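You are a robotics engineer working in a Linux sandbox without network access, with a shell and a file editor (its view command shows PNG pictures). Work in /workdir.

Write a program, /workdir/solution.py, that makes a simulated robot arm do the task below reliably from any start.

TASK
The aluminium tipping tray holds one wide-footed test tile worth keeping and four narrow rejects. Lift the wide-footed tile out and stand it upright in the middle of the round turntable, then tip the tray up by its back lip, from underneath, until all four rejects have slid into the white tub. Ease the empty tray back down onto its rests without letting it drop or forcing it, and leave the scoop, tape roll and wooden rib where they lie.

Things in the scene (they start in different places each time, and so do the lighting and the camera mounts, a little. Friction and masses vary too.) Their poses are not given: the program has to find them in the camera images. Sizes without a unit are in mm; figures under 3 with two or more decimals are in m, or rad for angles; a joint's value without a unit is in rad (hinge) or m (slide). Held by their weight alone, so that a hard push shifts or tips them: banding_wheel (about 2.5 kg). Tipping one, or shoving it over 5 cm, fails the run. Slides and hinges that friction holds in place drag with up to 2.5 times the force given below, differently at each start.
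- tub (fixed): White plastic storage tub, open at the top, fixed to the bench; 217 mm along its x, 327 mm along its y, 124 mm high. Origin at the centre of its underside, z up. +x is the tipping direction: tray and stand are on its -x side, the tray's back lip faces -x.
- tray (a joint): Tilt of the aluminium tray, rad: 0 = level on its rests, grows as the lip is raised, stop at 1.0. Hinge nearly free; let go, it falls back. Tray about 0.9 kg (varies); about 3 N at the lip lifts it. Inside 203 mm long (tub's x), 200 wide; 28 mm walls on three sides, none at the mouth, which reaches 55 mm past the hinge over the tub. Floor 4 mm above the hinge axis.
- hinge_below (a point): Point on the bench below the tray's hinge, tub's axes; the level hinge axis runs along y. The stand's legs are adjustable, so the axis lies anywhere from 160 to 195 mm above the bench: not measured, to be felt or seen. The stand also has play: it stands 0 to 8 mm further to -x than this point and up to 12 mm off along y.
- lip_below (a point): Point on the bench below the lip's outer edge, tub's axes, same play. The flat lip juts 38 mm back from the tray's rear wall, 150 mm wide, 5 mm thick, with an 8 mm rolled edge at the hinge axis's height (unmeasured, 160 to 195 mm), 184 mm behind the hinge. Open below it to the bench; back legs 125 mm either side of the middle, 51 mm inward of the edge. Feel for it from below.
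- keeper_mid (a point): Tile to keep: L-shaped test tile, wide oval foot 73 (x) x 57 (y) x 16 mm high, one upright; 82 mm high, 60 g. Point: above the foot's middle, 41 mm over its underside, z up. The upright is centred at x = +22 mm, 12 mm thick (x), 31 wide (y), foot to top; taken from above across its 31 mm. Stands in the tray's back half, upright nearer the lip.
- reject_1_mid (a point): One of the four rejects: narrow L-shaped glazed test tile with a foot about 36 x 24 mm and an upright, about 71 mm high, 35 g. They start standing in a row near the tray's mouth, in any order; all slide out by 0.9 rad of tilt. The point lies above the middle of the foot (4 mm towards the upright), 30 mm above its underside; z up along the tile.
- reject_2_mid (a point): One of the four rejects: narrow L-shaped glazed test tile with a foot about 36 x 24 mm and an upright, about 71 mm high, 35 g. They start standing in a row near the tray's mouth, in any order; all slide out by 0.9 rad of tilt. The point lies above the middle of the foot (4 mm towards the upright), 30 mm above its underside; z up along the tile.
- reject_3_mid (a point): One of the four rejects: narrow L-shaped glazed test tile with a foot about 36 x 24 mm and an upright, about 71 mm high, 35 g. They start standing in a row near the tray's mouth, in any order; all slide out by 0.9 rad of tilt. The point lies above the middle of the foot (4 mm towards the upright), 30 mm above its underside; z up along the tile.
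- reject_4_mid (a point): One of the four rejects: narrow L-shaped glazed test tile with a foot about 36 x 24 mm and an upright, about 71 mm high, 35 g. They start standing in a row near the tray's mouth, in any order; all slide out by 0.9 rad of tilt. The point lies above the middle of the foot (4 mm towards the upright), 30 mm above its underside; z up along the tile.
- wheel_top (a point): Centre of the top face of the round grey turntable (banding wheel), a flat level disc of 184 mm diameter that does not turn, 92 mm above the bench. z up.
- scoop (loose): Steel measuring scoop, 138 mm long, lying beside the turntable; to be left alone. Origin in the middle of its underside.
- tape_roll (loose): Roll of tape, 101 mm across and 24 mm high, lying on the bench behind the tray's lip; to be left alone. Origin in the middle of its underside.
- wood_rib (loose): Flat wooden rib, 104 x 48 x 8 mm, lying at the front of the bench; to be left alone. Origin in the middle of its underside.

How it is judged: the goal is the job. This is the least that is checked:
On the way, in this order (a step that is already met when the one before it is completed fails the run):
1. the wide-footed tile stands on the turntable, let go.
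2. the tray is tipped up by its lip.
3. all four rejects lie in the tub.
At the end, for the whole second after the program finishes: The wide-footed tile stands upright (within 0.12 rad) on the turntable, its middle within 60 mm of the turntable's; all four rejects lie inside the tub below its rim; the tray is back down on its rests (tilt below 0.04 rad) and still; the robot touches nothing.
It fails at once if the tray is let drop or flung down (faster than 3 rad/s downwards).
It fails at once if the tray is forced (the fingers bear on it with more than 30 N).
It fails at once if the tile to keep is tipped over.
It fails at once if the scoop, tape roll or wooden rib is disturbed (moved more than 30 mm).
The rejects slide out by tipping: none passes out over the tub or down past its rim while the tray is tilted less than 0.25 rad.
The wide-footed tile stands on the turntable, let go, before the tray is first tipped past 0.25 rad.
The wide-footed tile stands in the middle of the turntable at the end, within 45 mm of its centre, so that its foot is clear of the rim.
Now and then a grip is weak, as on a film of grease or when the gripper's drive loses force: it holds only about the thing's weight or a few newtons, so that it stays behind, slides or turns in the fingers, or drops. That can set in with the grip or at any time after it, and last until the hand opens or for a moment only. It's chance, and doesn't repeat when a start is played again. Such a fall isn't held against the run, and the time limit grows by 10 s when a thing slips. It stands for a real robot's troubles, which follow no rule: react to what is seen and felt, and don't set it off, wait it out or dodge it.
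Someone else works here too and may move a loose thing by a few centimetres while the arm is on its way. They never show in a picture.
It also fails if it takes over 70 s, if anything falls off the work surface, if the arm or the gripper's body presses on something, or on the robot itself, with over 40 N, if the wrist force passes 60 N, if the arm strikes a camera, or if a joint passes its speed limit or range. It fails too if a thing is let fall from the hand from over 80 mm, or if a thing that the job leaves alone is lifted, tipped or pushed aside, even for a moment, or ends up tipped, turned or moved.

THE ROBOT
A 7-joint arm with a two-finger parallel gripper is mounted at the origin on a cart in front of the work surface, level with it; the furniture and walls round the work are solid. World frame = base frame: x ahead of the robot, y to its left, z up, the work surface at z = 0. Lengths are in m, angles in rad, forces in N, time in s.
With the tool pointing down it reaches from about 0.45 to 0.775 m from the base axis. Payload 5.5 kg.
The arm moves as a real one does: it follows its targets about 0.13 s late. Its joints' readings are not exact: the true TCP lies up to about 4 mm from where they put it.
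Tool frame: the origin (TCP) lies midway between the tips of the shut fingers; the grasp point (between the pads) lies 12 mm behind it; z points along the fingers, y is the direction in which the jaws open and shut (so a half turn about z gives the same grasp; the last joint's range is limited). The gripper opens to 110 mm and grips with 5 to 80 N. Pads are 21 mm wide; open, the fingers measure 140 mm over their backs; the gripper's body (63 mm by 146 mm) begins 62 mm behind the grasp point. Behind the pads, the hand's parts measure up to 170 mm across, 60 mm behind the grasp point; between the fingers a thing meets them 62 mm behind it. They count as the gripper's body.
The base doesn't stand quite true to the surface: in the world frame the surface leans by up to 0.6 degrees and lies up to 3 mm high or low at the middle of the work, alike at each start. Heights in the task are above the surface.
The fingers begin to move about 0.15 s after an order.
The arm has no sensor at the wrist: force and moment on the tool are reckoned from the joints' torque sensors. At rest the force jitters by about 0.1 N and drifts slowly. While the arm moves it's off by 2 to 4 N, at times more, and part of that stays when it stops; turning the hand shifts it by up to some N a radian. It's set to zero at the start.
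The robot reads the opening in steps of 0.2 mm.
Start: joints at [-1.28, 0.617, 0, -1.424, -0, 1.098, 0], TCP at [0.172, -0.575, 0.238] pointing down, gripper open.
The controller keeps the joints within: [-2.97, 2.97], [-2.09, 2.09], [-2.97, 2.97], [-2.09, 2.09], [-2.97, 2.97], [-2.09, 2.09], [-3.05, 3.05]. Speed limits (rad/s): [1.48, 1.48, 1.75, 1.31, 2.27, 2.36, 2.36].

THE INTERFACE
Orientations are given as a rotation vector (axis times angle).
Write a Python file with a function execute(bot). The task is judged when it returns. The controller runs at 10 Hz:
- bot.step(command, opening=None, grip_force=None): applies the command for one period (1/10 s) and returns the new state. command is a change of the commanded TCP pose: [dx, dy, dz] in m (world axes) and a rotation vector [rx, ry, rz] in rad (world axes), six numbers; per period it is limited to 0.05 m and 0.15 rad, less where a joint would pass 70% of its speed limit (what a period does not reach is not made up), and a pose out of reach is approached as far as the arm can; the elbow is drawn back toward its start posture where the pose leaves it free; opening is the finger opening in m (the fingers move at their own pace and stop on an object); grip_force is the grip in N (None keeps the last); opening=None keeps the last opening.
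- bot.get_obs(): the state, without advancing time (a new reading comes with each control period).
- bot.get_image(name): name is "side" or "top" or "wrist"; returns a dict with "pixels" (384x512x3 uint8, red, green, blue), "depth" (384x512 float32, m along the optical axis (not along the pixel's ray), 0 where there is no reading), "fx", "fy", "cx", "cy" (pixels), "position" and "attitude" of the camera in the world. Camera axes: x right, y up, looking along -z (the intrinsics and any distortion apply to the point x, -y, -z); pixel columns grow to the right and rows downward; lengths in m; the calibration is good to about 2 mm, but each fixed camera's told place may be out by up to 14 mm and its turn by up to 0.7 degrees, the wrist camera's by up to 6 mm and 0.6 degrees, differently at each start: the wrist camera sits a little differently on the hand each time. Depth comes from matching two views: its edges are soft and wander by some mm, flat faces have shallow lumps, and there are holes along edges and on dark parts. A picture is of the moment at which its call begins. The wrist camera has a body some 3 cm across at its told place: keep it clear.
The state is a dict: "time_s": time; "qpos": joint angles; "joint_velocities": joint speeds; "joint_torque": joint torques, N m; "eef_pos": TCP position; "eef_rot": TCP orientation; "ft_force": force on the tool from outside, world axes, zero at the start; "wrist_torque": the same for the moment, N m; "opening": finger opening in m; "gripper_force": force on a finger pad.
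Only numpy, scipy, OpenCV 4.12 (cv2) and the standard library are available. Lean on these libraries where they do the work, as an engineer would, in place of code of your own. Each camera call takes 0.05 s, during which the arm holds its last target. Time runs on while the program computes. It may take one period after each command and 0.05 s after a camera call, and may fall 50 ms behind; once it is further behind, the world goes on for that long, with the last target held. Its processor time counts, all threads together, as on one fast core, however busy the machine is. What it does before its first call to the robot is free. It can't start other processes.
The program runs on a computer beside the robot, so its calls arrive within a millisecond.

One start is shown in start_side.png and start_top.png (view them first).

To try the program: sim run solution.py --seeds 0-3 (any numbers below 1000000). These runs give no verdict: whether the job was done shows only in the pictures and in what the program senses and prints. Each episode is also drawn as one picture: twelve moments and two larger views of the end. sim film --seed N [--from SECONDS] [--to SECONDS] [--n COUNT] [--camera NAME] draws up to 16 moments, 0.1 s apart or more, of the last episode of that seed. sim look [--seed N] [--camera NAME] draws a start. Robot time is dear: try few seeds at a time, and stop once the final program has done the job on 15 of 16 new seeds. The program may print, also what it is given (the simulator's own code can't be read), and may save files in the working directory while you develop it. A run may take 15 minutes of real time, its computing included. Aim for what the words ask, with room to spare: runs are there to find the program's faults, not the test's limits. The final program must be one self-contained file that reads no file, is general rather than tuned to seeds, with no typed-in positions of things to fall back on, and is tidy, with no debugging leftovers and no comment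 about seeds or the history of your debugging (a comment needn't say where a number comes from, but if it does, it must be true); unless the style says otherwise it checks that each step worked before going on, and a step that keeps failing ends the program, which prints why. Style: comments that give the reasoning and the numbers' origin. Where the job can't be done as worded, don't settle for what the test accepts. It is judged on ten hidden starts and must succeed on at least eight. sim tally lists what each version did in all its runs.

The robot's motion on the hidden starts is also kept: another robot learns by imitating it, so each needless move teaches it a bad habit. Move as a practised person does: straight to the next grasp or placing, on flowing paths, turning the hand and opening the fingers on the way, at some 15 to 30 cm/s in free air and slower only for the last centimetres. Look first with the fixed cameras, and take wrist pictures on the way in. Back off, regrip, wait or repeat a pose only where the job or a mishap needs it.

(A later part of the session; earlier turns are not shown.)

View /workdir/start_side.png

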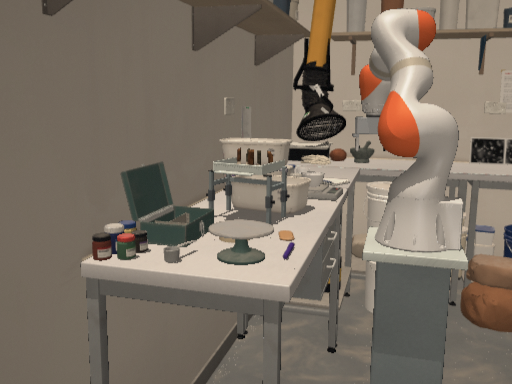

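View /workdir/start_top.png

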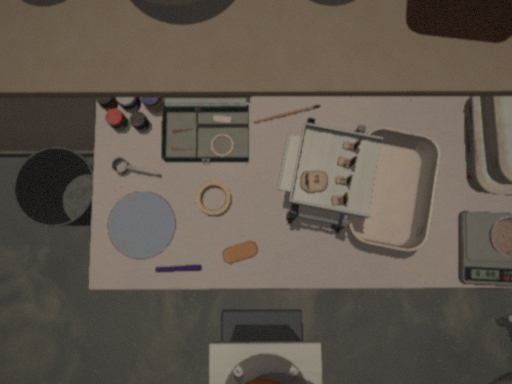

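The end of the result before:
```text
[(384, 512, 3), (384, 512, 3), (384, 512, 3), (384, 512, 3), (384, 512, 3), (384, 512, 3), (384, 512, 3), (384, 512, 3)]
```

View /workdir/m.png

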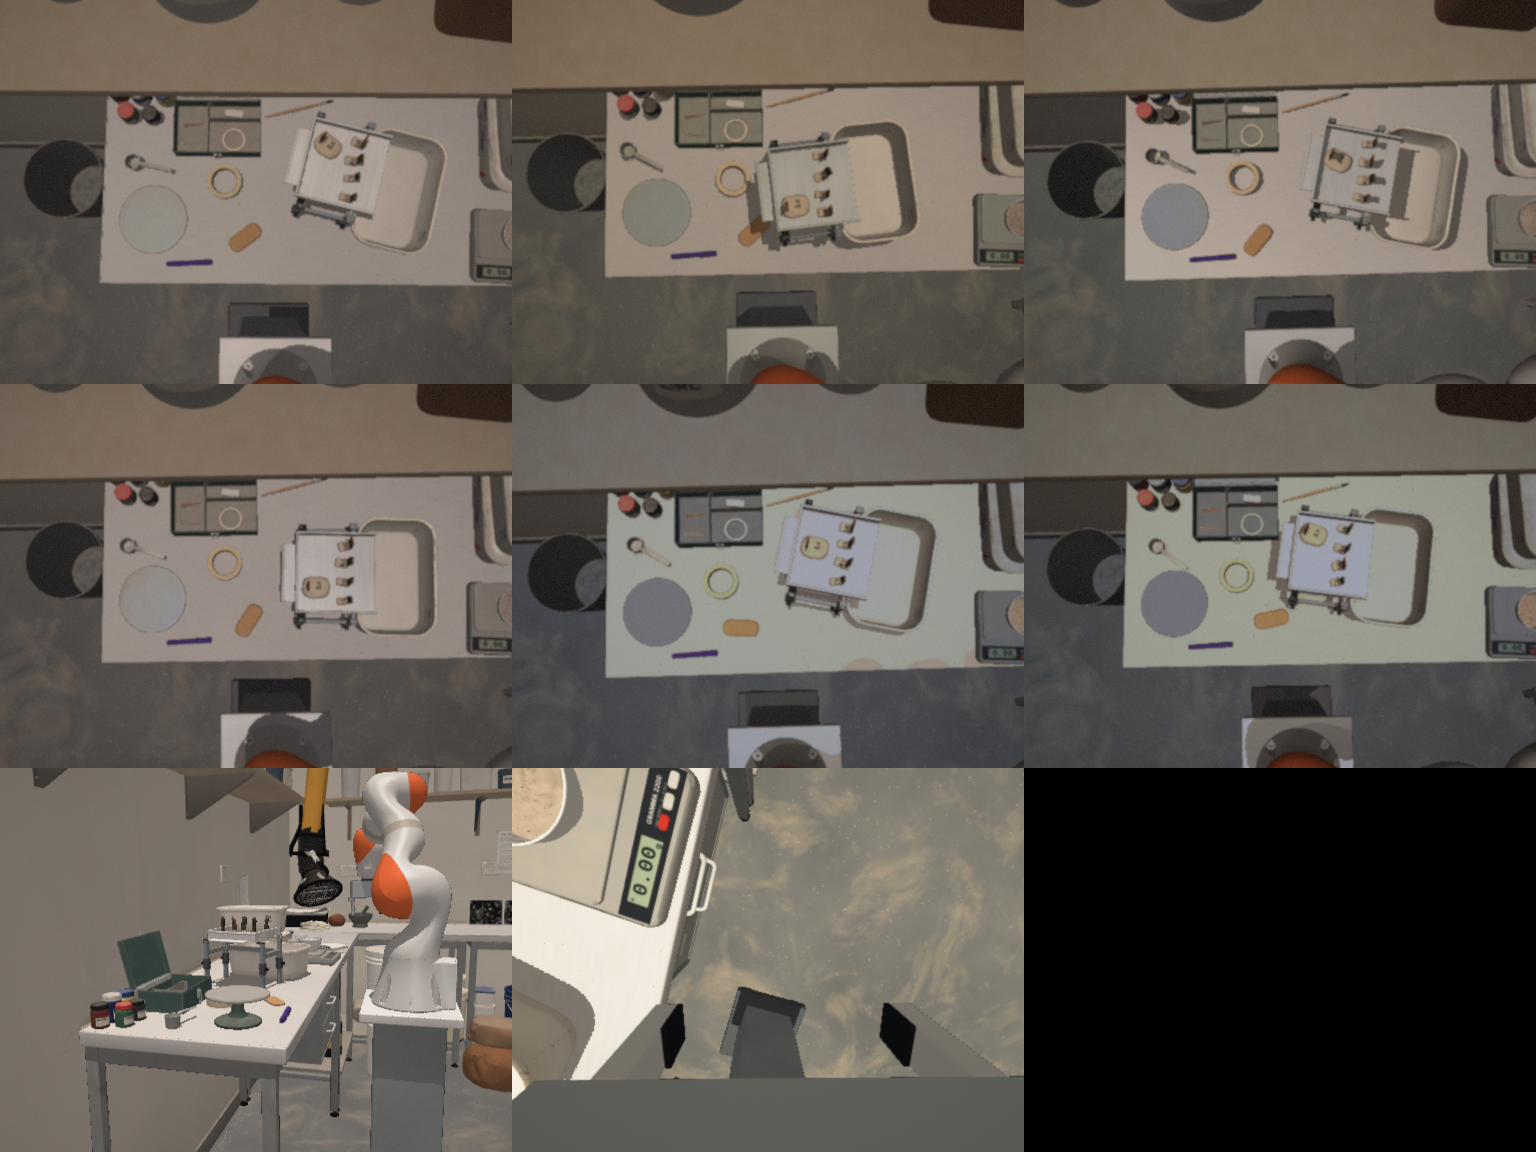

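```bash
cd /workdir; mkdir -p d; cat > dump.py <<'E'
import numpy as np,pickle,os,glob
def execute(bot):
    o=bot.get_obs()
    D={n:bot.get_image(n) for n in('top','side','wrist')}
    D['top2']=bot.get_image('top')
    D['obs']=o
    n=len(glob.glob('d/s*.pkl'))
    import time
    pickle.dump(D,open(f'd/s{time.time():.2f}.pkl','wb'))
    print(o)
    for k in('top','side','wrist'):
        print(k,{a:b for a,b in D[k].items() if a not in('pixels','depth')})
E
sim run dump.py --seeds 0-5; ls d
```

```text
seed 0: ran (1.5 s)
  peaks (forces smoothed over 0.04 s; joint_speed as a share of its limit): {'wrist_N': 0.03, 'joint_speed': 0.0}
  printed:
    {'time_s': 0.0, 'qpos': array([-1.28000512e+00,  6.17297286e-01,  1.00752515e-05, -1.42439760e+00,
           -1.56527481e-07,  1.09828458e+00,  9.83577278e-06]), 'joint_velocities': array([-1.68025399e-03, -6.33658649e-04, -1.16494519e-03, -3.05541840e-04,
            8.96770867e-04,  1.94187706e-03,  6.53405453e-05]), 'joint_torque': array([ 3.35406131e-01, -6.05780923e+01, -3.08523603e-01,  2.46556065e+01,
           -6.26264708e-01,  6.30555661e-03,  1.12546461e-02]), 'eef_pos': array([ 0.17204065, -0.5748392 ,  0.23751274]), 'eef_rot': array([ 1.87537824e+00,  2.51881100e+00, -1.50547891e-03]), 'ft_force': array([0., 0., 0.]), 'wrist_torque': array([-0.00214347, -0.00138648, -0.00322412]), 'gripper_force': 0.0, 'opening': 0.110532}
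    top {'fx': 499.04669076725224, 'fy': 499.04669076725224, 'cx': 257.6409763281993, 'cy': 194.0210950206795, 'position': array([0.40154734, 0.06629718, 1.46130266]), 'attitude': array([ 0.08180396, -0.09606398, -1.57146285])}
    side {'fx': 501.1797177148344, 'fy': 501.1797177148344, 'cx': 251.614675997948, 'cy': 181.85159387982034, 'position': array([0.04556709, 1.67530152, 0.4209052 ]), 'attitude': array([ 0.27575005, -1.88445945, -2.22284985])}
    wrist {'fx': 268.37228922019176, 'fy': 268.37228922019176, 'cx': 247.76422502828498, 'cy': 194.22032049052638, 'position': array([ 0.2016412 , -0.63726235,  0.37483194]), 'attitude': array([-0.05700273,  0.38565025, -2.82684778])}
seed 1: ran (1.5 s)
  peaks (forces smoothed over 0.04 s; joint_speed as a share of its limit): {'wrist_N': 0.03, 'joint_speed': 0.0}
  printed:
    {'time_s': 0.0, 'qpos': array([-1.27999883e+00,  6.17303055e-01,  1.29630377e-06, -1.42440387e+00,
            1.62173487e-06,  1.09830123e+00, -2.60676993e-06]), 'joint_velocities': array([-0.00147714, -0.00011783,  0.00148504,  0.00089606,  0.00107112,
            0.00088757,  0.00046327]), 'joint_torque': array([ 3.37045575e-01, -6.05658933e+01, -3.02659086e-01,  2.46701280e+01,
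           -6.15397970e-01,  1.09908371e-02,  1.10636421e-02]), 'eef_pos': array([ 0.1720376 , -0.57483141,  0.23750703]), 'eef_rot': array([ 1.87537967e+00,  2.51884125e+00, -1.48301087e-03]), 'ft_force': array([0., 0., 0.]), 'wrist_torque': array([ 0.00318159, -0.00727934,  0.00215367]), 'gripper_force': 0.0, 'opening': 0.110532}
    top {'fx': 499.04669076725224, 'fy': 499.04669076725224, 'cx': 257.6409763281993, 'cy': 194.0210950206795, 'position': array([0.3913897 , 0.05854388, 1.45056325]), 'attitude': array([ 0.06399008, -0.07675796, -1.58824373])}
    side {'fx': 501.1797177148344, 'fy': 501.1797177148344, 'cx': 251.614675997948, 'cy': 181.85159387982034, 'position': array([0.06346123, 1.67964611, 0.44497099]), 'attitude': array([ 0.25300556, -1.87930682, -2.24114158])}
    wrist {'fx': 268.37228922019176, 'fy': 268.37228922019176, 'cx': 247.76422502828498, 'cy': 194.22032049052638, 'position': array([ 0.20164287, -0.63726201,  0.37483094]), 'attitude': array([-0.05700273,  0.38565025, -2.82684778])}
seed 2: ran (1.5 s)
  peaks (forces smoothed over 0.04 s; joint_speed as a share of its limit): {'wrist_N': 0.03, 'joint_speed': 0.0}
  printed:
    {'time_s': 0.0, 'qpos': array([-1.27999036e+00,  6.17303270e-01,  5.34499810e-06, -1.42439819e+00,
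           -5.22708261e-06,  1.09830628e+00,  1.58847609e-06]), 'joint_velocities': array([ 5.74565312e-04,  4.36356142e-04,  8.17764288e-04, -1.31814682e-03,
            8.99659200e-04,  1.78849844e-04,  3.39201786e-05]), 'joint_torque': array([ 3.35186056e-01, -6.05770906e+01, -3.20891495e-01,  2.46554734e+01,
           -6.22922654e-01,  7.13348712e-03, -1.94052886e-03]), 'eef_pos': array([ 0.17204332, -0.57483093,  0.23750893]), 'eef_rot': array([ 1.87536734e+00,  2.51885280e+00, -1.48811543e-03]), 'ft_force': array([0., 0., 0.]), 'wrist_torque': array([ 0.00080127,  0.0041803 , -0.00227675]), 'gripper_force': 0.0, 'opening': 0.110532}
    top {'fx': 499.04669076725224, 'fy': 499.04669076725224, 'cx': 257.6409763281993, 'cy': 194.0210950206795, 'position': array([0.38481396, 0.04748329, 1.48848042]), 'attitude': array([ 0.08881888, -0.09059073, -1.59949341])}
    side {'fx': 501.1797177148344, 'fy': 501.1797177148344, 'cx': 251.614675997948, 'cy': 181.85159387982034, 'position': array([0.07074061, 1.67949497, 0.44144728]), 'attitude': array([ 0.30035659, -1.88113662, -2.23644537])}
    wrist {'fx': 268.37228922019176, 'fy': 268.37228922019176, 'cx': 247.76422502828498, 'cy': 194.22032049052638, 'position': array([ 0.20164709, -0.63726137,  0.37482871]), 'attitude': array([-0.05700273,  0.38565025, -2.82684778])}
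seed 3: ran (1.5 s)
  peaks (forces smoothed over 0.04 s; joint_speed as a share of its limit): {'wrist_N': 0.03, 'joint_speed': 0.0}
  printed:
    {'time_s': 0.0, 'qpos': array([-1.27999646e+00,  6.17302138e-01, -9.42418238e-07, -1.42439890e+00,
            1.00941475e-05,  1.09829791e+00,  3.57347116e-06]), 'joint_velocities': array([-0.00015046,  0.00071049, -0.00028873, -0.00099475,  0.00022673,
           -0.00101187, -0.00014721]), 'joint_torque': array([ 3.47571246e-01, -6.05718812e+01, -3.14522518e-01,  2.46443326e+01,
           -6.23239807e-01,  1.42141077e-02,  1.36096310e-02]), 'eef_pos': array([ 0.17204077, -0.57483397,  0.23750935]), 'eef_rot': array([ 1.87538498e+00,  2.51882344e+00, -1.48375041e-03]), 'ft_force': array([0., 0., 0.]), 'wrist_torque': array([-0.00211749, -0.00294369, -0.00450142]), 'gripper_force': 0.0, 'opening': 0.110532}
    top {'fx': 499.04669076725224, 'fy': 499.04669076725224, 'cx': 257.6409763281993, 'cy': 194.0210950206795, 'position': array([0.39910841, 0.04750318, 1.48165671]), 'attitude': array([ 0.06905497, -0.08302167, -1.58117003])}
    side {'fx': 501.1797177148344, 'fy': 501.1797177148344, 'cx': 251.614675997948, 'cy': 181.85159387982034, 'position': array([0.04507135, 1.68059615, 0.4396268 ]), 'attitude': array([ 0.24382123, -1.87124096, -2.19252959])}
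    wrist {'fx': 268.37228922019176, 'fy': 268.37228922019176, 'cx': 247.76422502828498, 'cy': 194.22032049052638, 'position': array([ 0.20164317, -0.63726253,  0.37483145]), 'attitude': array([-0.05700273,  0.38565025, -2.82684778])}
seed 4: ran (1.5 s)
  peaks (forces smoothed over 0.04 s; joint_speed as a share of its limit): {'wrist_N': 0.03, 'joint_speed': 0.0}
  printed:
    {'time_s': 0.0, 'qpos': array([-1.27999735e+00,  6.17303320e-01,  3.56739527e-06, -1.42439386e+00,
            2.93487073e-06,  1.09829749e+00, -1.00870519e-05]), 'joint_velocities': array([-6.92871718e-04, -6.75216364e-04, -6.52286070e-04,  2.20377270e-05,
            7.59442706e-04, -4.44975551e-04, -1.50813895e-04]), 'joint_torque': array([ 3.39563888e-01, -6.05869634e+01, -3.18980438e-01,  2.46577106e+01,
           -6.28789295e-01,  2.31932561e-02, -4.89574128e-03]), 'eef_pos': array([ 0.17204162, -0.57483614,  0.23751045]), 'eef_rot': array([ 1.87535945e+00,  2.51884096e+00, -1.49253189e-03]), 'ft_force': array([0., 0., 0.]), 'wrist_torque': array([ 0.00836101, -0.00600523,  0.00897877]), 'gripper_force': 0.0, 'opening': 0.110532}
    top {'fx': 499.04669076725224, 'fy': 499.04669076725224, 'cx': 257.6409763281993, 'cy': 194.0210950206795, 'position': array([0.395195  , 0.05553634, 1.44367325]), 'attitude': array([ 0.08039644, -0.10203928, -1.60615177])}
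    side {'fx': 501.1797177148344, 'fy': 501.1797177148344, 'cx': 251.614675997948, 'cy': 181.85159387982034, 'position': array([0.0521117 , 1.67816831, 0.44580941]), 'attitude': array([ 0.24163352, -1.86290132, -2.19723304])}
    wrist {'fx': 268.37228922019176, 'fy': 268.37228922019176, 'cx': 247.76422502828498, 'cy': 194.22032049052638, 'position': array([ 0.20164205, -0.63726183,  0.37483101]), 'attitude': array([-0.05700273,  0.38565025, -2.82684778])}
seed 5: ran (1.5 s)
  peaks (forces smoothed over 0.04 s; joint_speed as a share of its limit): {'wrist_N': 0.03, 'joint_speed': 0.0}
  printed:
    {'time_s': 0.0, 'qpos': array([-1.27999599e+00,  6.17296645e-01,  1.93055723e-06, -1.42440850e+00,
            4.13070766e-06,  1.09828958e+00, -1.19936693e-05]), 'joint_velocities': array([-0.00097255, -0.00128964,  0.00040775, -0.00032719,  0.00083897,
           -0.00191856, -0.00095612]), 'joint_torque': array([ 3.44652071e-01, -6.05899263e+01, -3.07799838e-01,  2.46387175e+01,
           -6.30990638e-01,  4.10387889e-03,  1.62328840e-02]), 'eef_pos': array([ 0.17204073, -0.57483249,  0.23750923]), 'eef_rot': array([ 1.87535769e+00,  2.51884224e+00, -1.49232667e-03]), 'ft_force': array([0., 0., 0.]), 'wrist_torque': array([-0.0007066 ,  0.00189135,  0.00303185]), 'gripper_force': 0.0, 'opening': 0.110532}
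    top {'fx': 499.04669076725224, 'fy': 499.04669076725224, 'cx': 257.6409763281993, 'cy': 194.0210950206795, 'position': array([0.37224657, 0.05451943, 1.47612529]), 'attitude': array([ 0.0883391 , -0.10544103, -1.59315604])}
    side {'fx': 501.1797177148344, 'fy': 501.1797177148344, 'cx': 251.614675997948, 'cy': 181.85159387982034, 'position': array([0.06998031, 1.66859403, 0.43535056]), 'attitude': array([ 0.28234584, -1.88186159, -2.24491828])}
    wrist {'fx': 268.37228922019176, 'fy': 268.37228922019176, 'cx': 247.76422502828498, 'cy': 194.22032049052638, 'position': array([ 0.20164613, -0.6372617 ,  0.37482943]), 'attitude': array([-0.05700273,  0.38565025, -2.82684778])}
6 run
s1799214058.35.pkl
s1799214058.36.pkl
s1799214058.41.pkl
s1799214058.44.pkl
s1799214061.42.pkl
s1799214061.55.pkl
```

```bash
cd /workdir; cat > u.py <<'E'
import numpy as np,cv2,pickle,glob
from scipy.spatial.transform import Rotation as Rot
def cloud(im):
    d=im['depth'];v,u=np.mgrid[:384,:512]
    P=np.stack([(u-im['cx'])/im['fx']*d,-(v-im['cy'])/im['fy']*d,-d],-1)
    W=P@Rot.from_rotvec(im['attitude']).as_matrix().T+im['position']
    W[d<=0]=np.nan
    return W
def col(z,lo,hi):
    c=cv2.applyColorMap(np.clip(np.nan_to_num((z-lo)/(hi-lo))*255,0,255).astype('uint8'),cv2.COLORMAP_TURBO)
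    c[np.isnan(z)]=0
    return c
E
python3 -c "
from u import *
import os
px={0.40154734:0,0.3913897:1,0.38481396:2,0.39910841:3,0.395195:4,0.37224657:5}
for f in glob.glob('d/s1799*'):
    D=pickle.load(open(f,'rb'));k=min(px,key=lambda a:abs(a-D['top']['position'][0]));os.rename(f,f'd/s{px[k]}.pkl')
rows=[]
for s in (0,1,2):
    D=pickle.load(open(f'd/s{s}.pkl','rb'))
    W=cloud(D['top']);W2=cloud(D['top2'])
    r=[D['top']['pixels'][80:290,90:490,::-1],col(W[...,2],-.02,.3)[80:290,90:490]]
    rows.append(cv2.resize(np.hstack(r),None,fx=2,fy=2,interpolation=0))
    print(np.nanstd((W-W2)[120:260,120:440,2]),np.nanmedian(abs(W-W2)[120:260,120:440,2]))
cv2.imwrite('m.png',np.vstack(rows))
D=pickle.load(open(f'd/s0.pkl','rb'))
W=cloud(D['side']);V=cloud(D['wrist'])
cv2.imwrite('m2.png',cv2.resize(np.vstack([np.hstack([D['side']['pixels'][...,::-1],col(W[...,2],-.02,.3)]),np.hstack([D['wrist']['pixels'][...,::-1],col(V[...,2],-.02,.35)])]),None,fx=1.5,fy=1.5,interpolation=0))
o=D['obs'];R=Rot.from_rotvec(o['eef_rot']);print(R.as_matrix(),R.inv().apply(D['wrist']['position']-o['eef_pos']),(R.inv()*Rot.from_rotvec(D['wrist']['attitude'])).as_matrix())
"
```

View /workdir/m.png

View /workdir/m2.png

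```text
0.0056032011499563125 0.003304033246122051
0.00575298802449149 0.003436240367058252
0.0057383164875370995 0.003469617339606712
[[-2.86708435e-01  9.58017774e-01  4.67983261e-04]
 [ 9.58016530e-01  2.86708816e-01 -1.54382425e-03]
 [-1.61318599e-03  5.70826745e-06 -9.99998699e-01]] [-0.06851065  0.01046137 -0.1372088 ] [[ 5.92412655e-05 -9.63008784e-01 -2.69469997e-01]
 [-9.99999925e-01 -1.60242231e-04  3.52816328e-04]
 [-3.82945696e-04  2.69469956e-01 -9.63008721e-01]]
```

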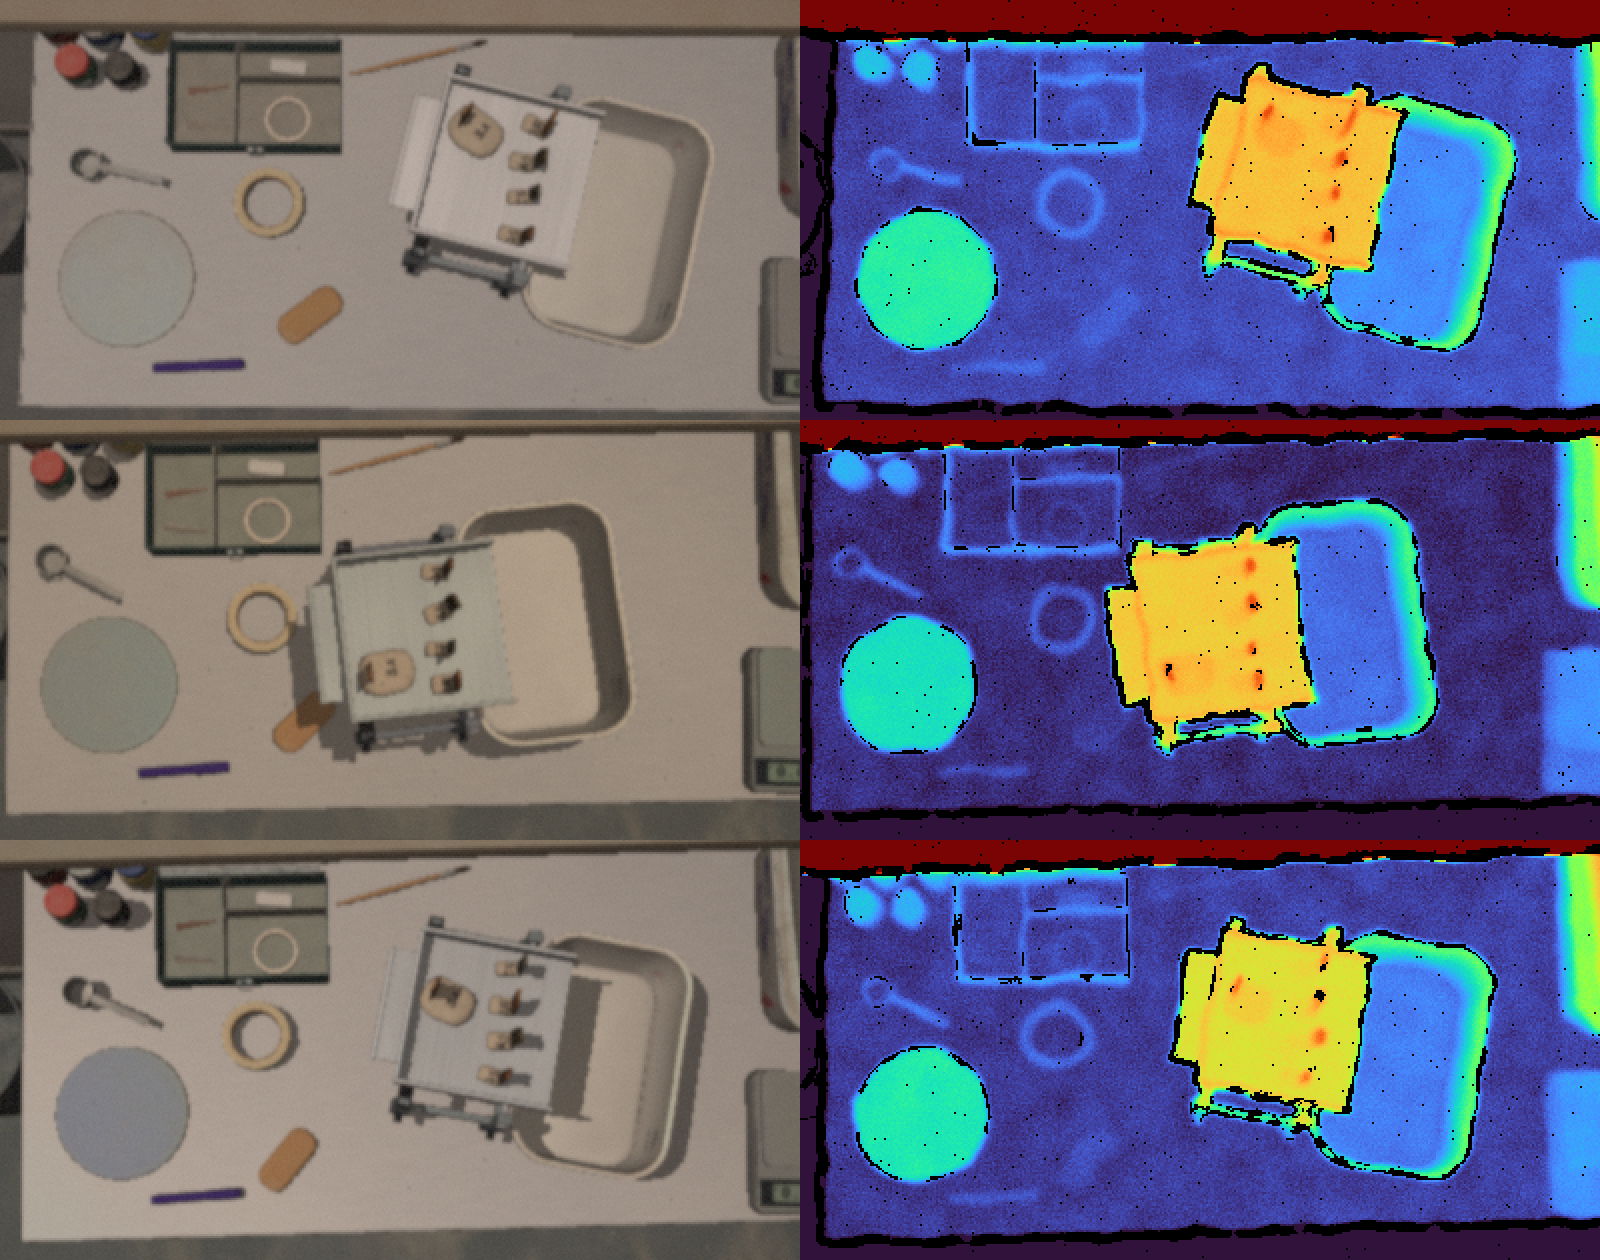

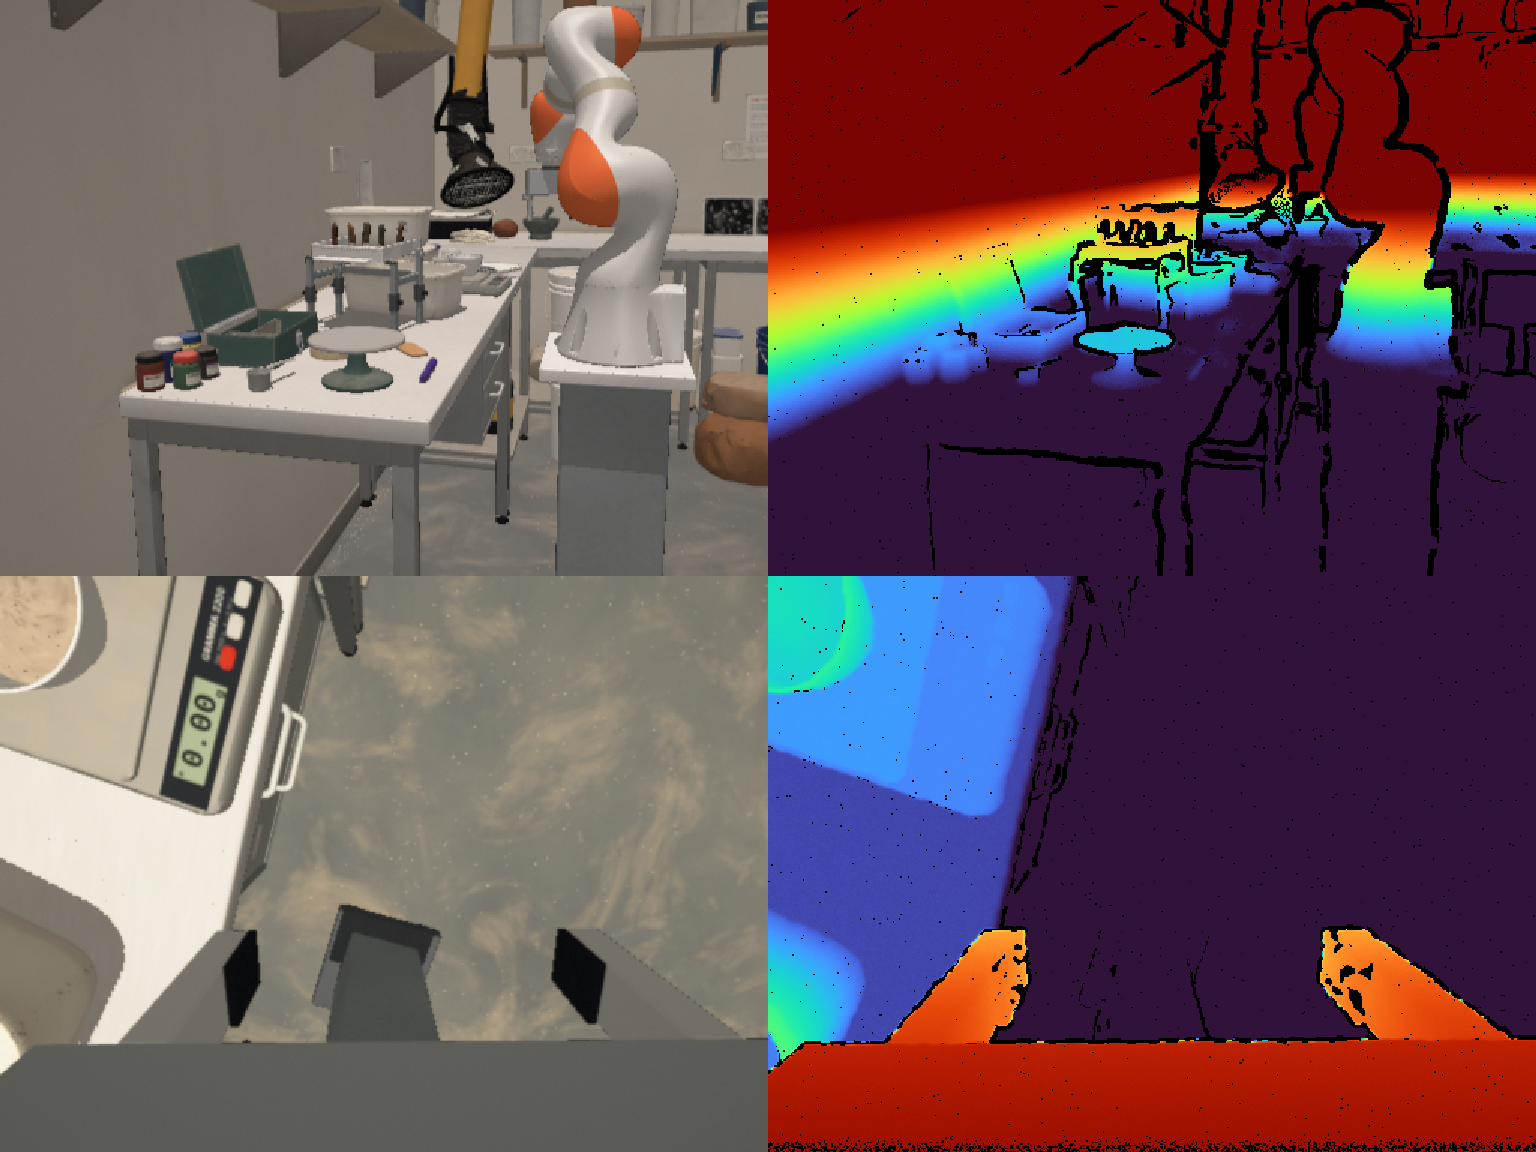

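```bash
cd /workdir; cat > a.py <<'E'
from u import *
def hm(P,lo,hi,x0=-.2,x1=1.2,y0=-1.3,y1=.8,r=.003):
    P=P[~np.isnan(P[:,0])];P=P[np.argsort(P[:,2])]
    H=np.full((int((x1-x0)/r),int((y1-y0)/r)),np.nan)
    i=((x1-P[:,0])/r).astype(int);j=((y1-P[:,1])/r).astype(int)
    k=(i>=0)&(i<H.shape[0])&(j>=0)&(j<H.shape[1]);H[i[k],j[k]]=P[k,2]
    c=col(H,lo,hi)
    for x in np.arange(0,x1,.2): cv2.line(c,(0,int((x1-x)/r)),(2000,int((x1-x)/r)),(255,255,255));cv2.putText(c,'%.1f'%x,(0,int((x1-x)/r)),0,.4,(255,255,255))
    for y in np.arange(-1.2,y1,.2): cv2.line(c,(int((y1-y)/r),0),(int((y1-y)/r),2000),(255,255,255));cv2.putText(c,'%.1f'%y,(int((y1-y)/r),12),0,.4,(255,255,255))
    return c
o=[]
for s in (0,1):
    D=pickle.load(open(f'd/s{s}.pkl','rb'))
    T=cloud(D['top']).reshape(-1,3);S=cloud(D['side']).reshape(-1,3)
    o.append(np.hstack([hm(T[T[:,2]>-.05],-.02,.9),hm(S[(S[:,2]>.0)&(S[:,2]<1)],-.02,.9)]))
cv2.imwrite('m.png',np.vstack(o))
E
python3 a.py
```

View /workdir/m.png

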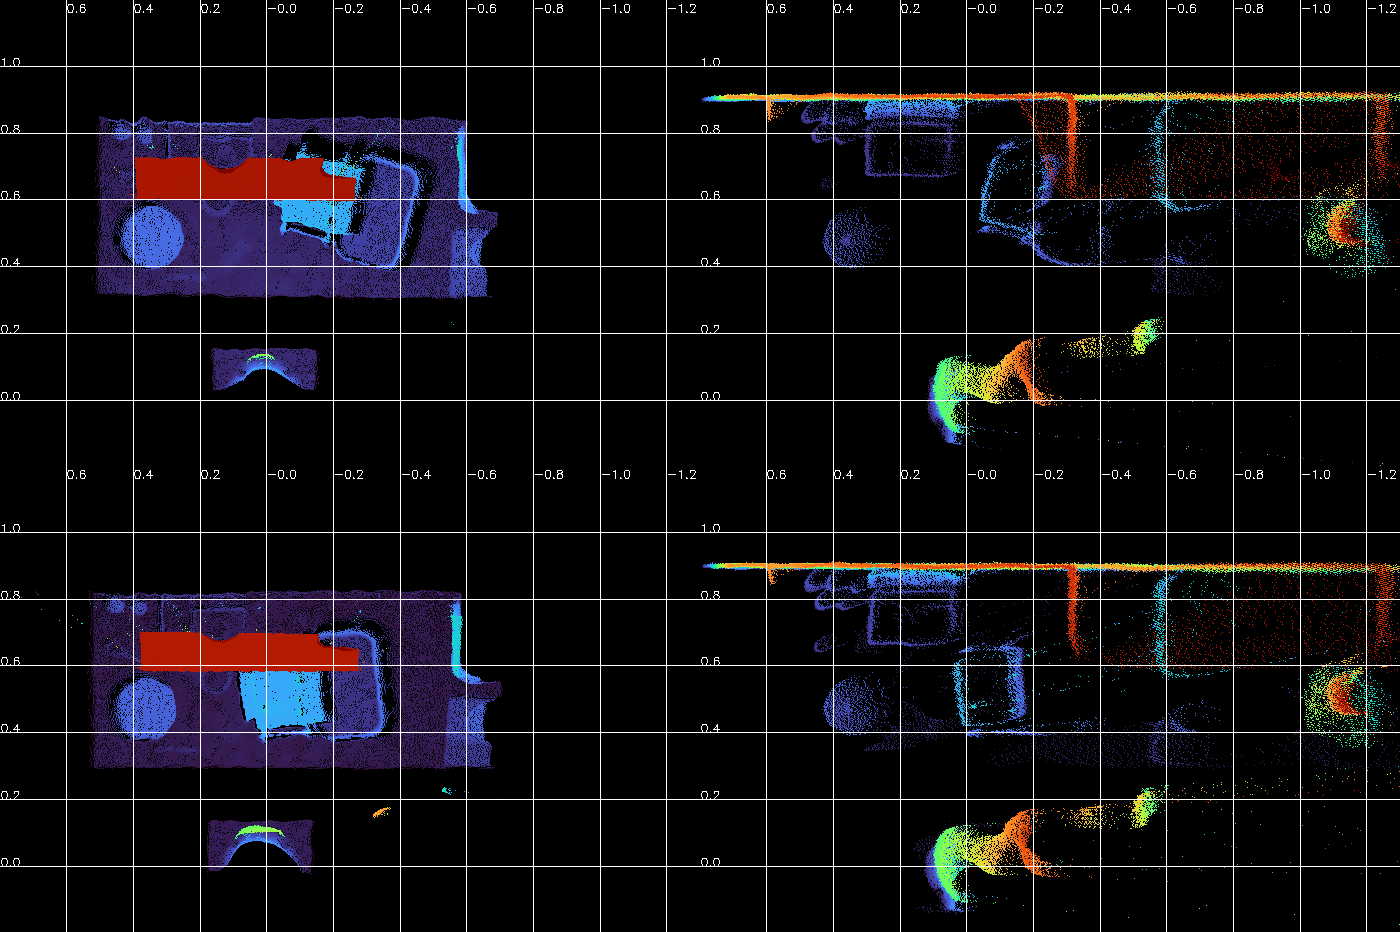

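```bash
cd /workdir; cat > a.py <<'E'
from u import *
o=[];o2=[]
for s in range(6):
    D=pickle.load(open(f'd/s{s}.pkl','rb'));ob=D['obs'];R=Rot.from_rotvec(ob['eef_rot']).as_matrix()
    T=(cloud(D['wrist'])-ob['eef_pos'])@R
    o2.append(cv2.resize(np.hstack([D['wrist']['pixels'][220:330,60:460,::-1],col(T[220:330,60:460,0],-.03,.01)]),None,fx=2,fy=2,interpolation=0))
    P=T[(T[...,2]<.02)&(T[...,2]>-.09)]*1000
    c=np.zeros((330,1500,3),'uint8')
    for k,(a,b,x0) in enumerate([(1,2,300),(0,2,750),(1,0,1200)]):
        Q=P if k<2 else P[P[:,2]>-40]
        for g in range(-90,91,10):
            if k!=1 or abs(g)<=40:cv2.line(c,(x0+3*g,0),(x0+3*g,330),(60,60,60) if g else (0,0,200))
            cv2.line(c,(x0-150,60-3*g),(x0+280,60-3*g),(60,60,60) if g else (0,0,200))
        i=(60-Q[:,b]*3).astype(int).clip(0,329);j=(x0+Q[:,a]*3).astype(int).clip(0,1499);c[i,j]=255
    o.append(c)
cv2.imwrite('m.png',np.vstack(o[:4]));cv2.imwrite('m2.png',np.vstack(o2))
E
python3 a.py; rm pics/*; for s in $(seq 6 25); do sim look --seed $s --camera top >/dev/null; done; python3 -c "
import cv2,numpy as np,glob,os
f=sorted(glob.glob('pics/look*'),key=os.path.getmtime)
im=[cv2.imread(i)[70:300,80:480] for i in f]
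cv2.imwrite('m3.png',np.vstack([np.hstack(im[i:i+4]) for i in range(0,20,4)]))"
```

View /workdir/m.png

View /workdir/m2.png

View /workdir/m3.png

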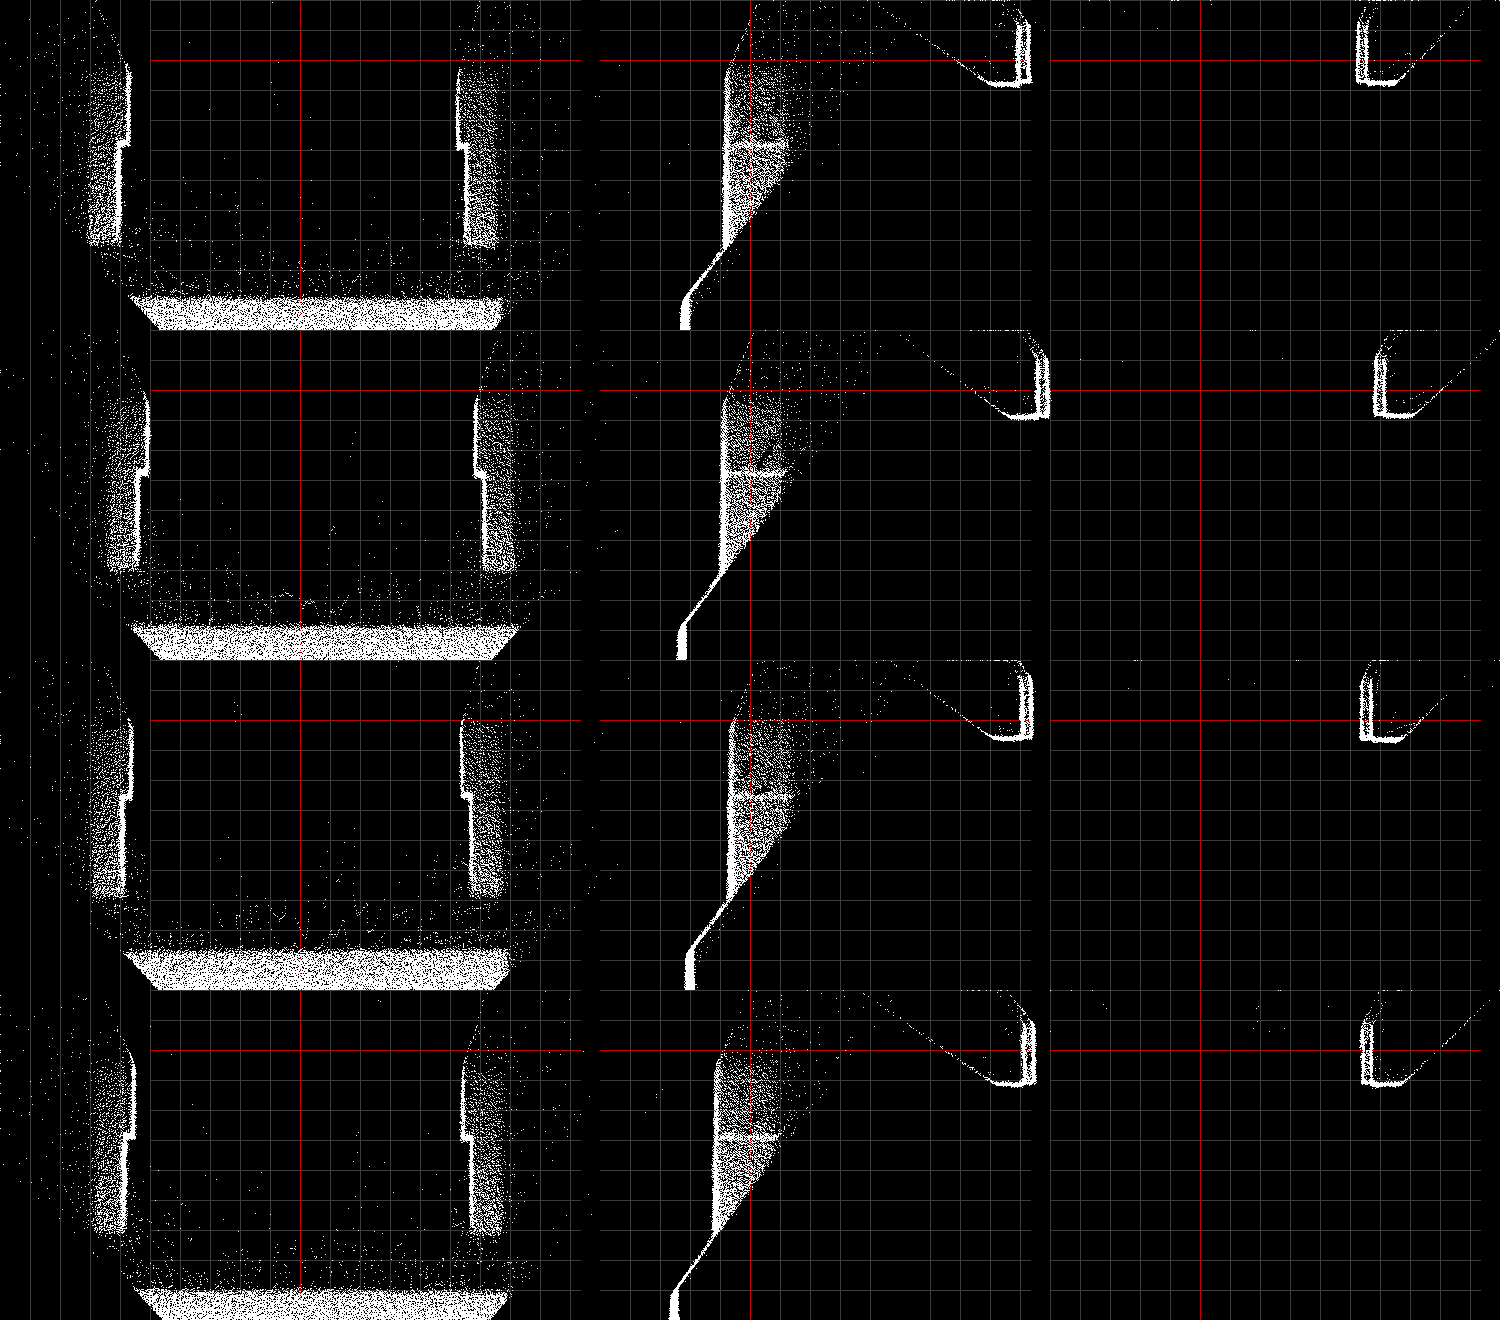

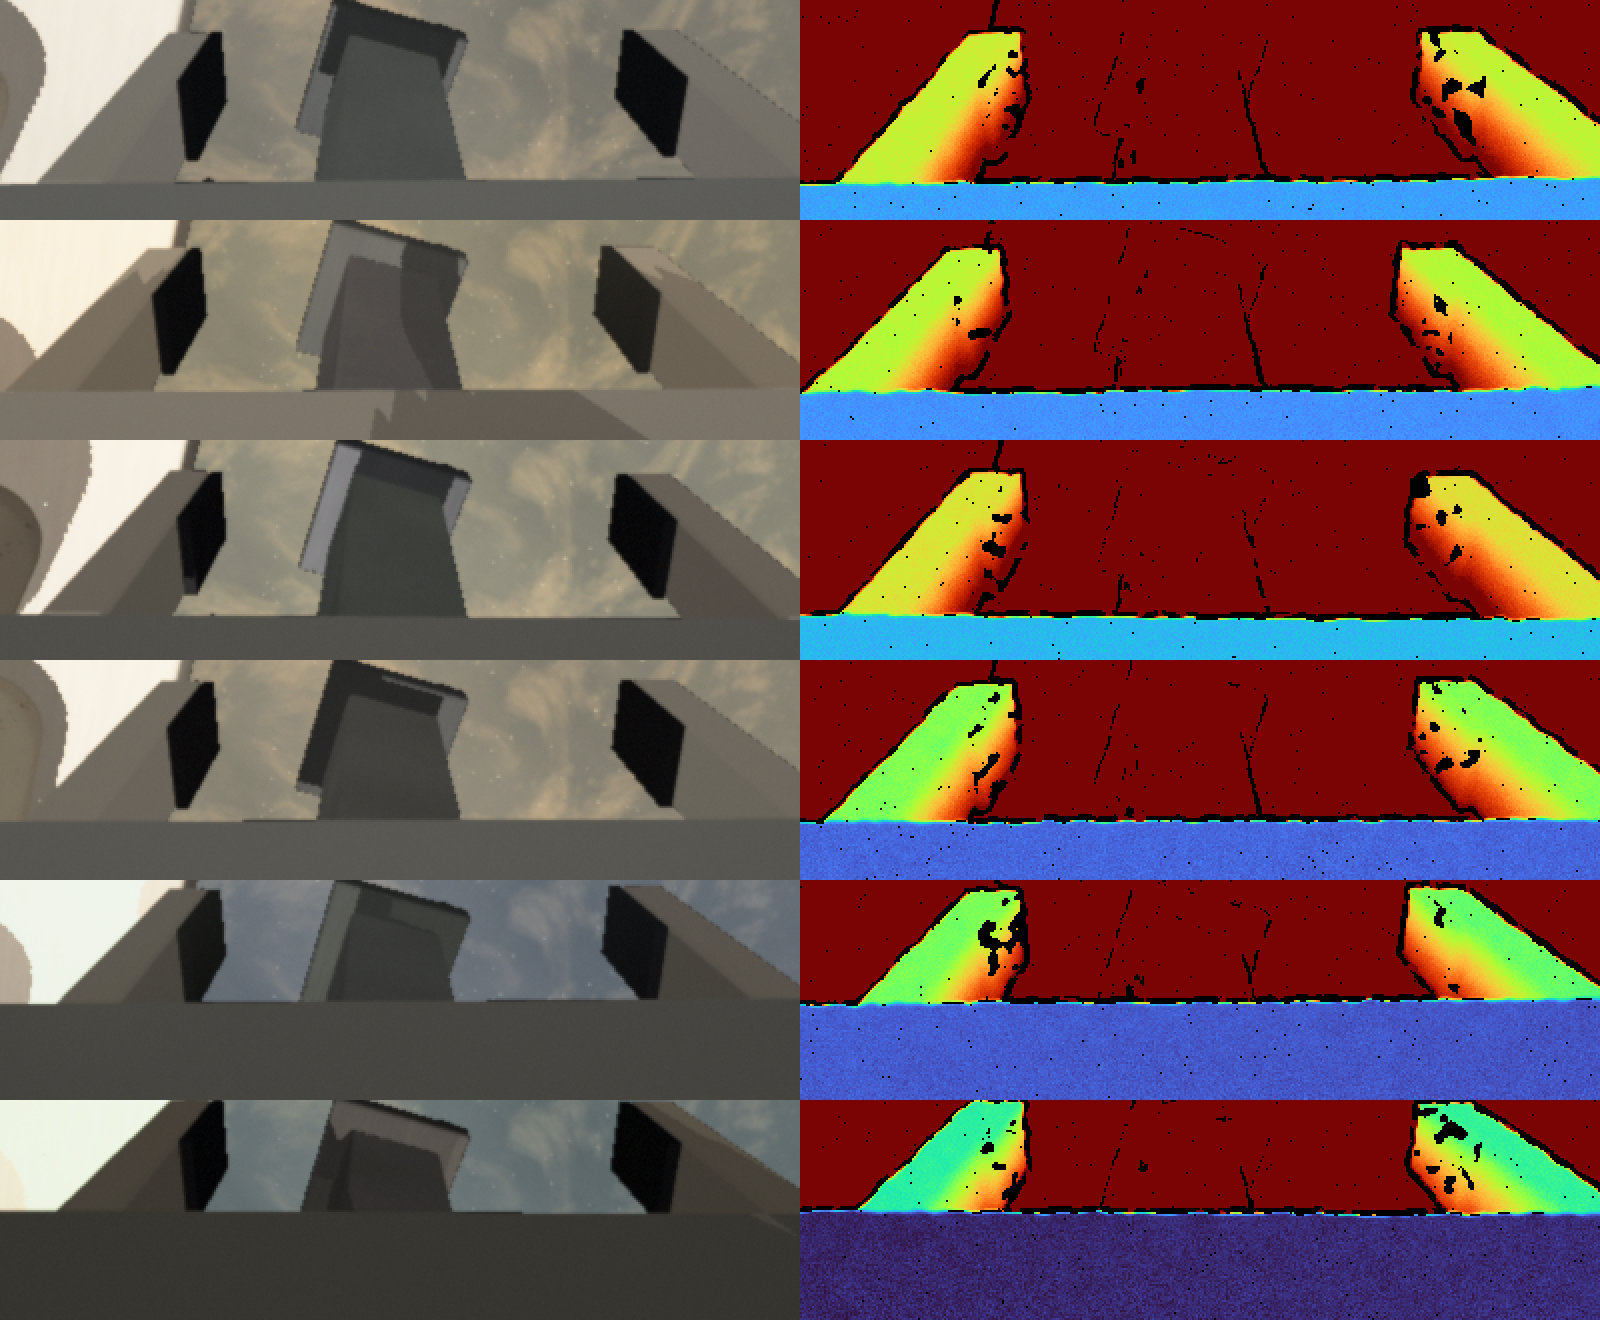

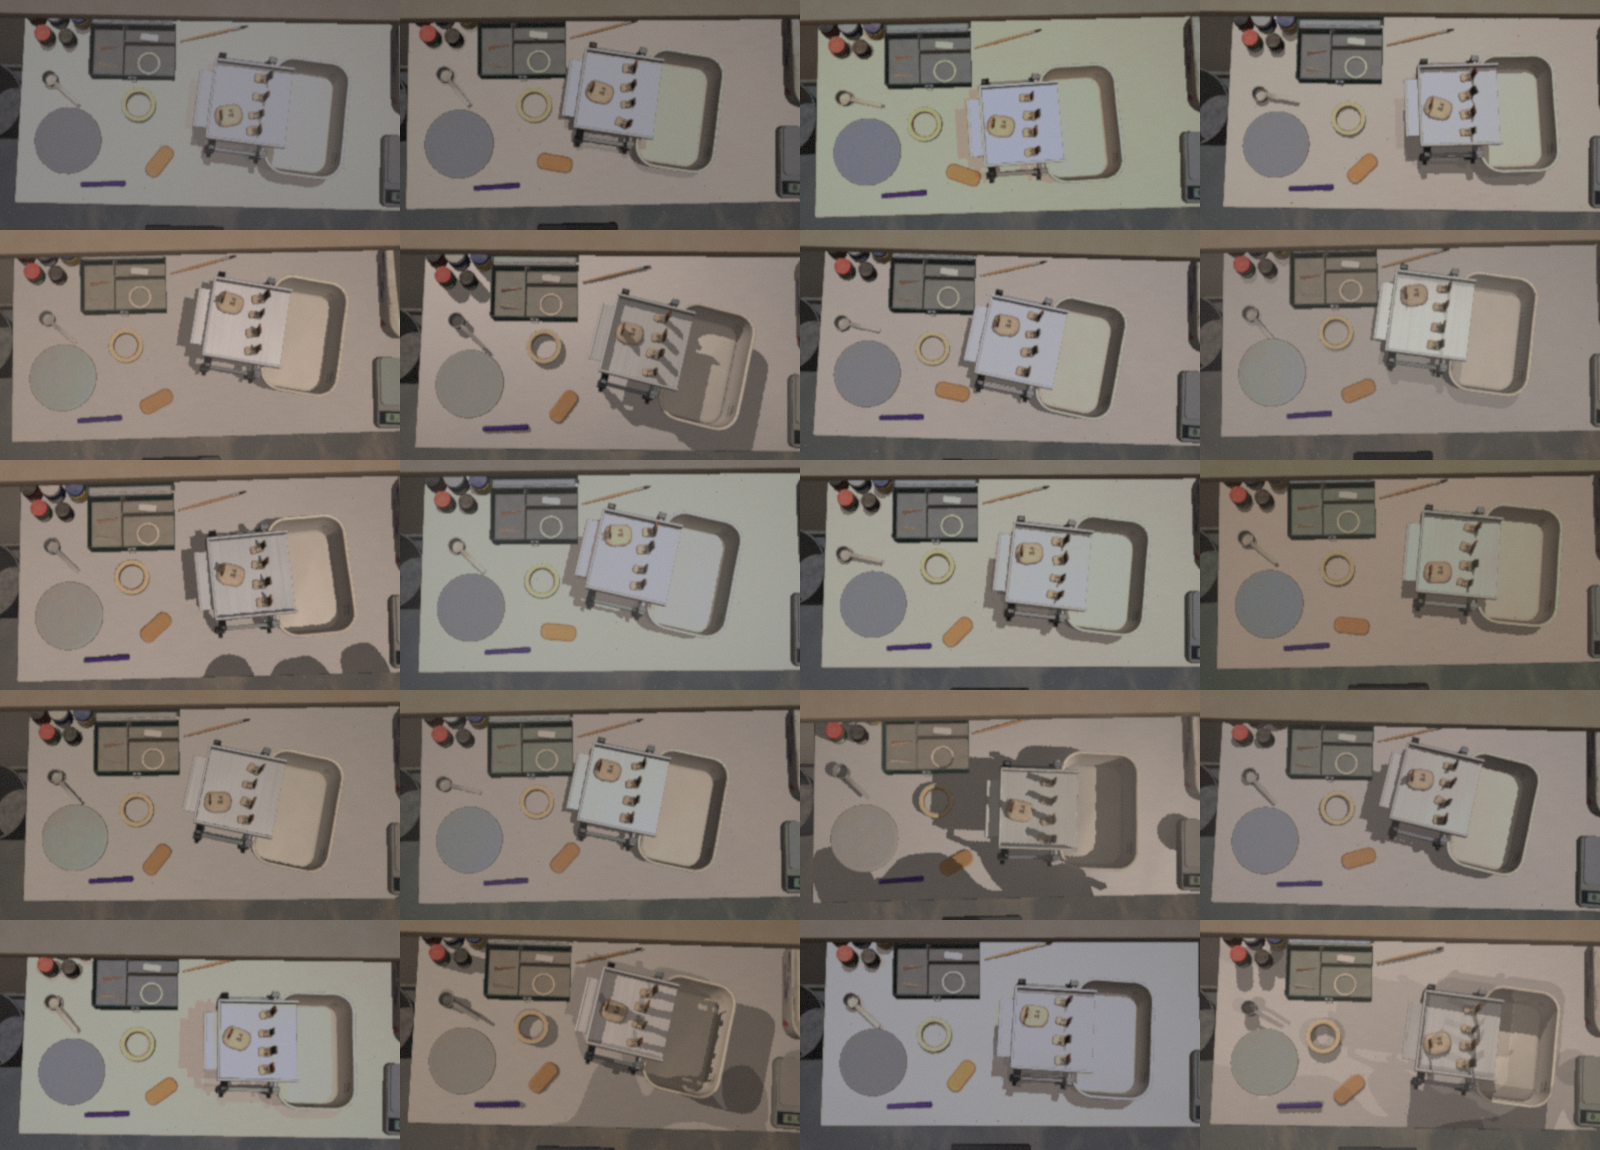

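```bash
cd /workdir; cat > a.py <<'E'
from u import *
np.set_printoptions(precision=1,suppress=True)
for s in range(6):
    D=pickle.load(open(f'd/s{s}.pkl','rb'));ob=D['obs'];R=Rot.from_rotvec(ob['eef_rot']).as_matrix()
    W=cloud(D['wrist']);T=(W-ob['eef_pos'])@R
    P=T[(T[...,2]<.02)&(T[...,2]>-.06)]*1000
    half=ob['opening']*500
    out=[]
    for sg in(-1,1):
        F=P[(P[:,1]*sg>40)&(P[:,1]*sg<80)&(P[:,2]<-8)&(P[:,2]>-50)]
        x0=np.percentile(F[:,0],25)
        I=F[(F[:,0]>x0+5)&(F[:,0]<x0+17)]
        back=np.median(I[I[:,2]<-36,1]*sg);pad=np.median(I[I[:,2]>-18,1]*sg)
        S=I[abs(I[:,1]*sg-(back+pad)/2)<.7]
        side=F[(F[:,1]*sg>back+3)&(F[:,1]*sg<back+8)]
        out.append([np.median(side[:,0]),pad,back,np.median(S[:,2]),len(S)])
    B=W[(abs(W[...,2])<.015)&(W[...,0]>.33)]
    print(np.array(out).ravel(),half,np.median(B[:,2])*1000)
E
python3 a.py
```

```text
[ -8.2  57.2  60.5 -28.2  83.   -7.8  52.6  55.5 -28.8  70. ] 55.266000000000005 7.258695792860481
[ -9.1  50.8  54.2 -27.8  67.   -8.7  58.6  61.4 -28.2  82. ] 55.266000000000005 5.828959439391879
[ -6.2  56.3  59.2 -26.  100.   -6.7  54.   57.  -25.3  49. ] 55.266000000000005 -0.23603459402121718
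[-11.5  55.5  58.7 -29.2  85.  -11.4  54.3  57.2 -29.4  62. ] 55.266000000000005 7.150212072466855
[-12.7  55.2  58.3 -21.9  75.  -12.1  54.6  57.6 -22.2  75. ] 55.266000000000005 -0.8671098110845099
[-14.8  56.9  59.7 -24.   80.  -15.4  53.   56.2 -23.9  71. ] 55.266000000000005 -0.46838863741804904
```

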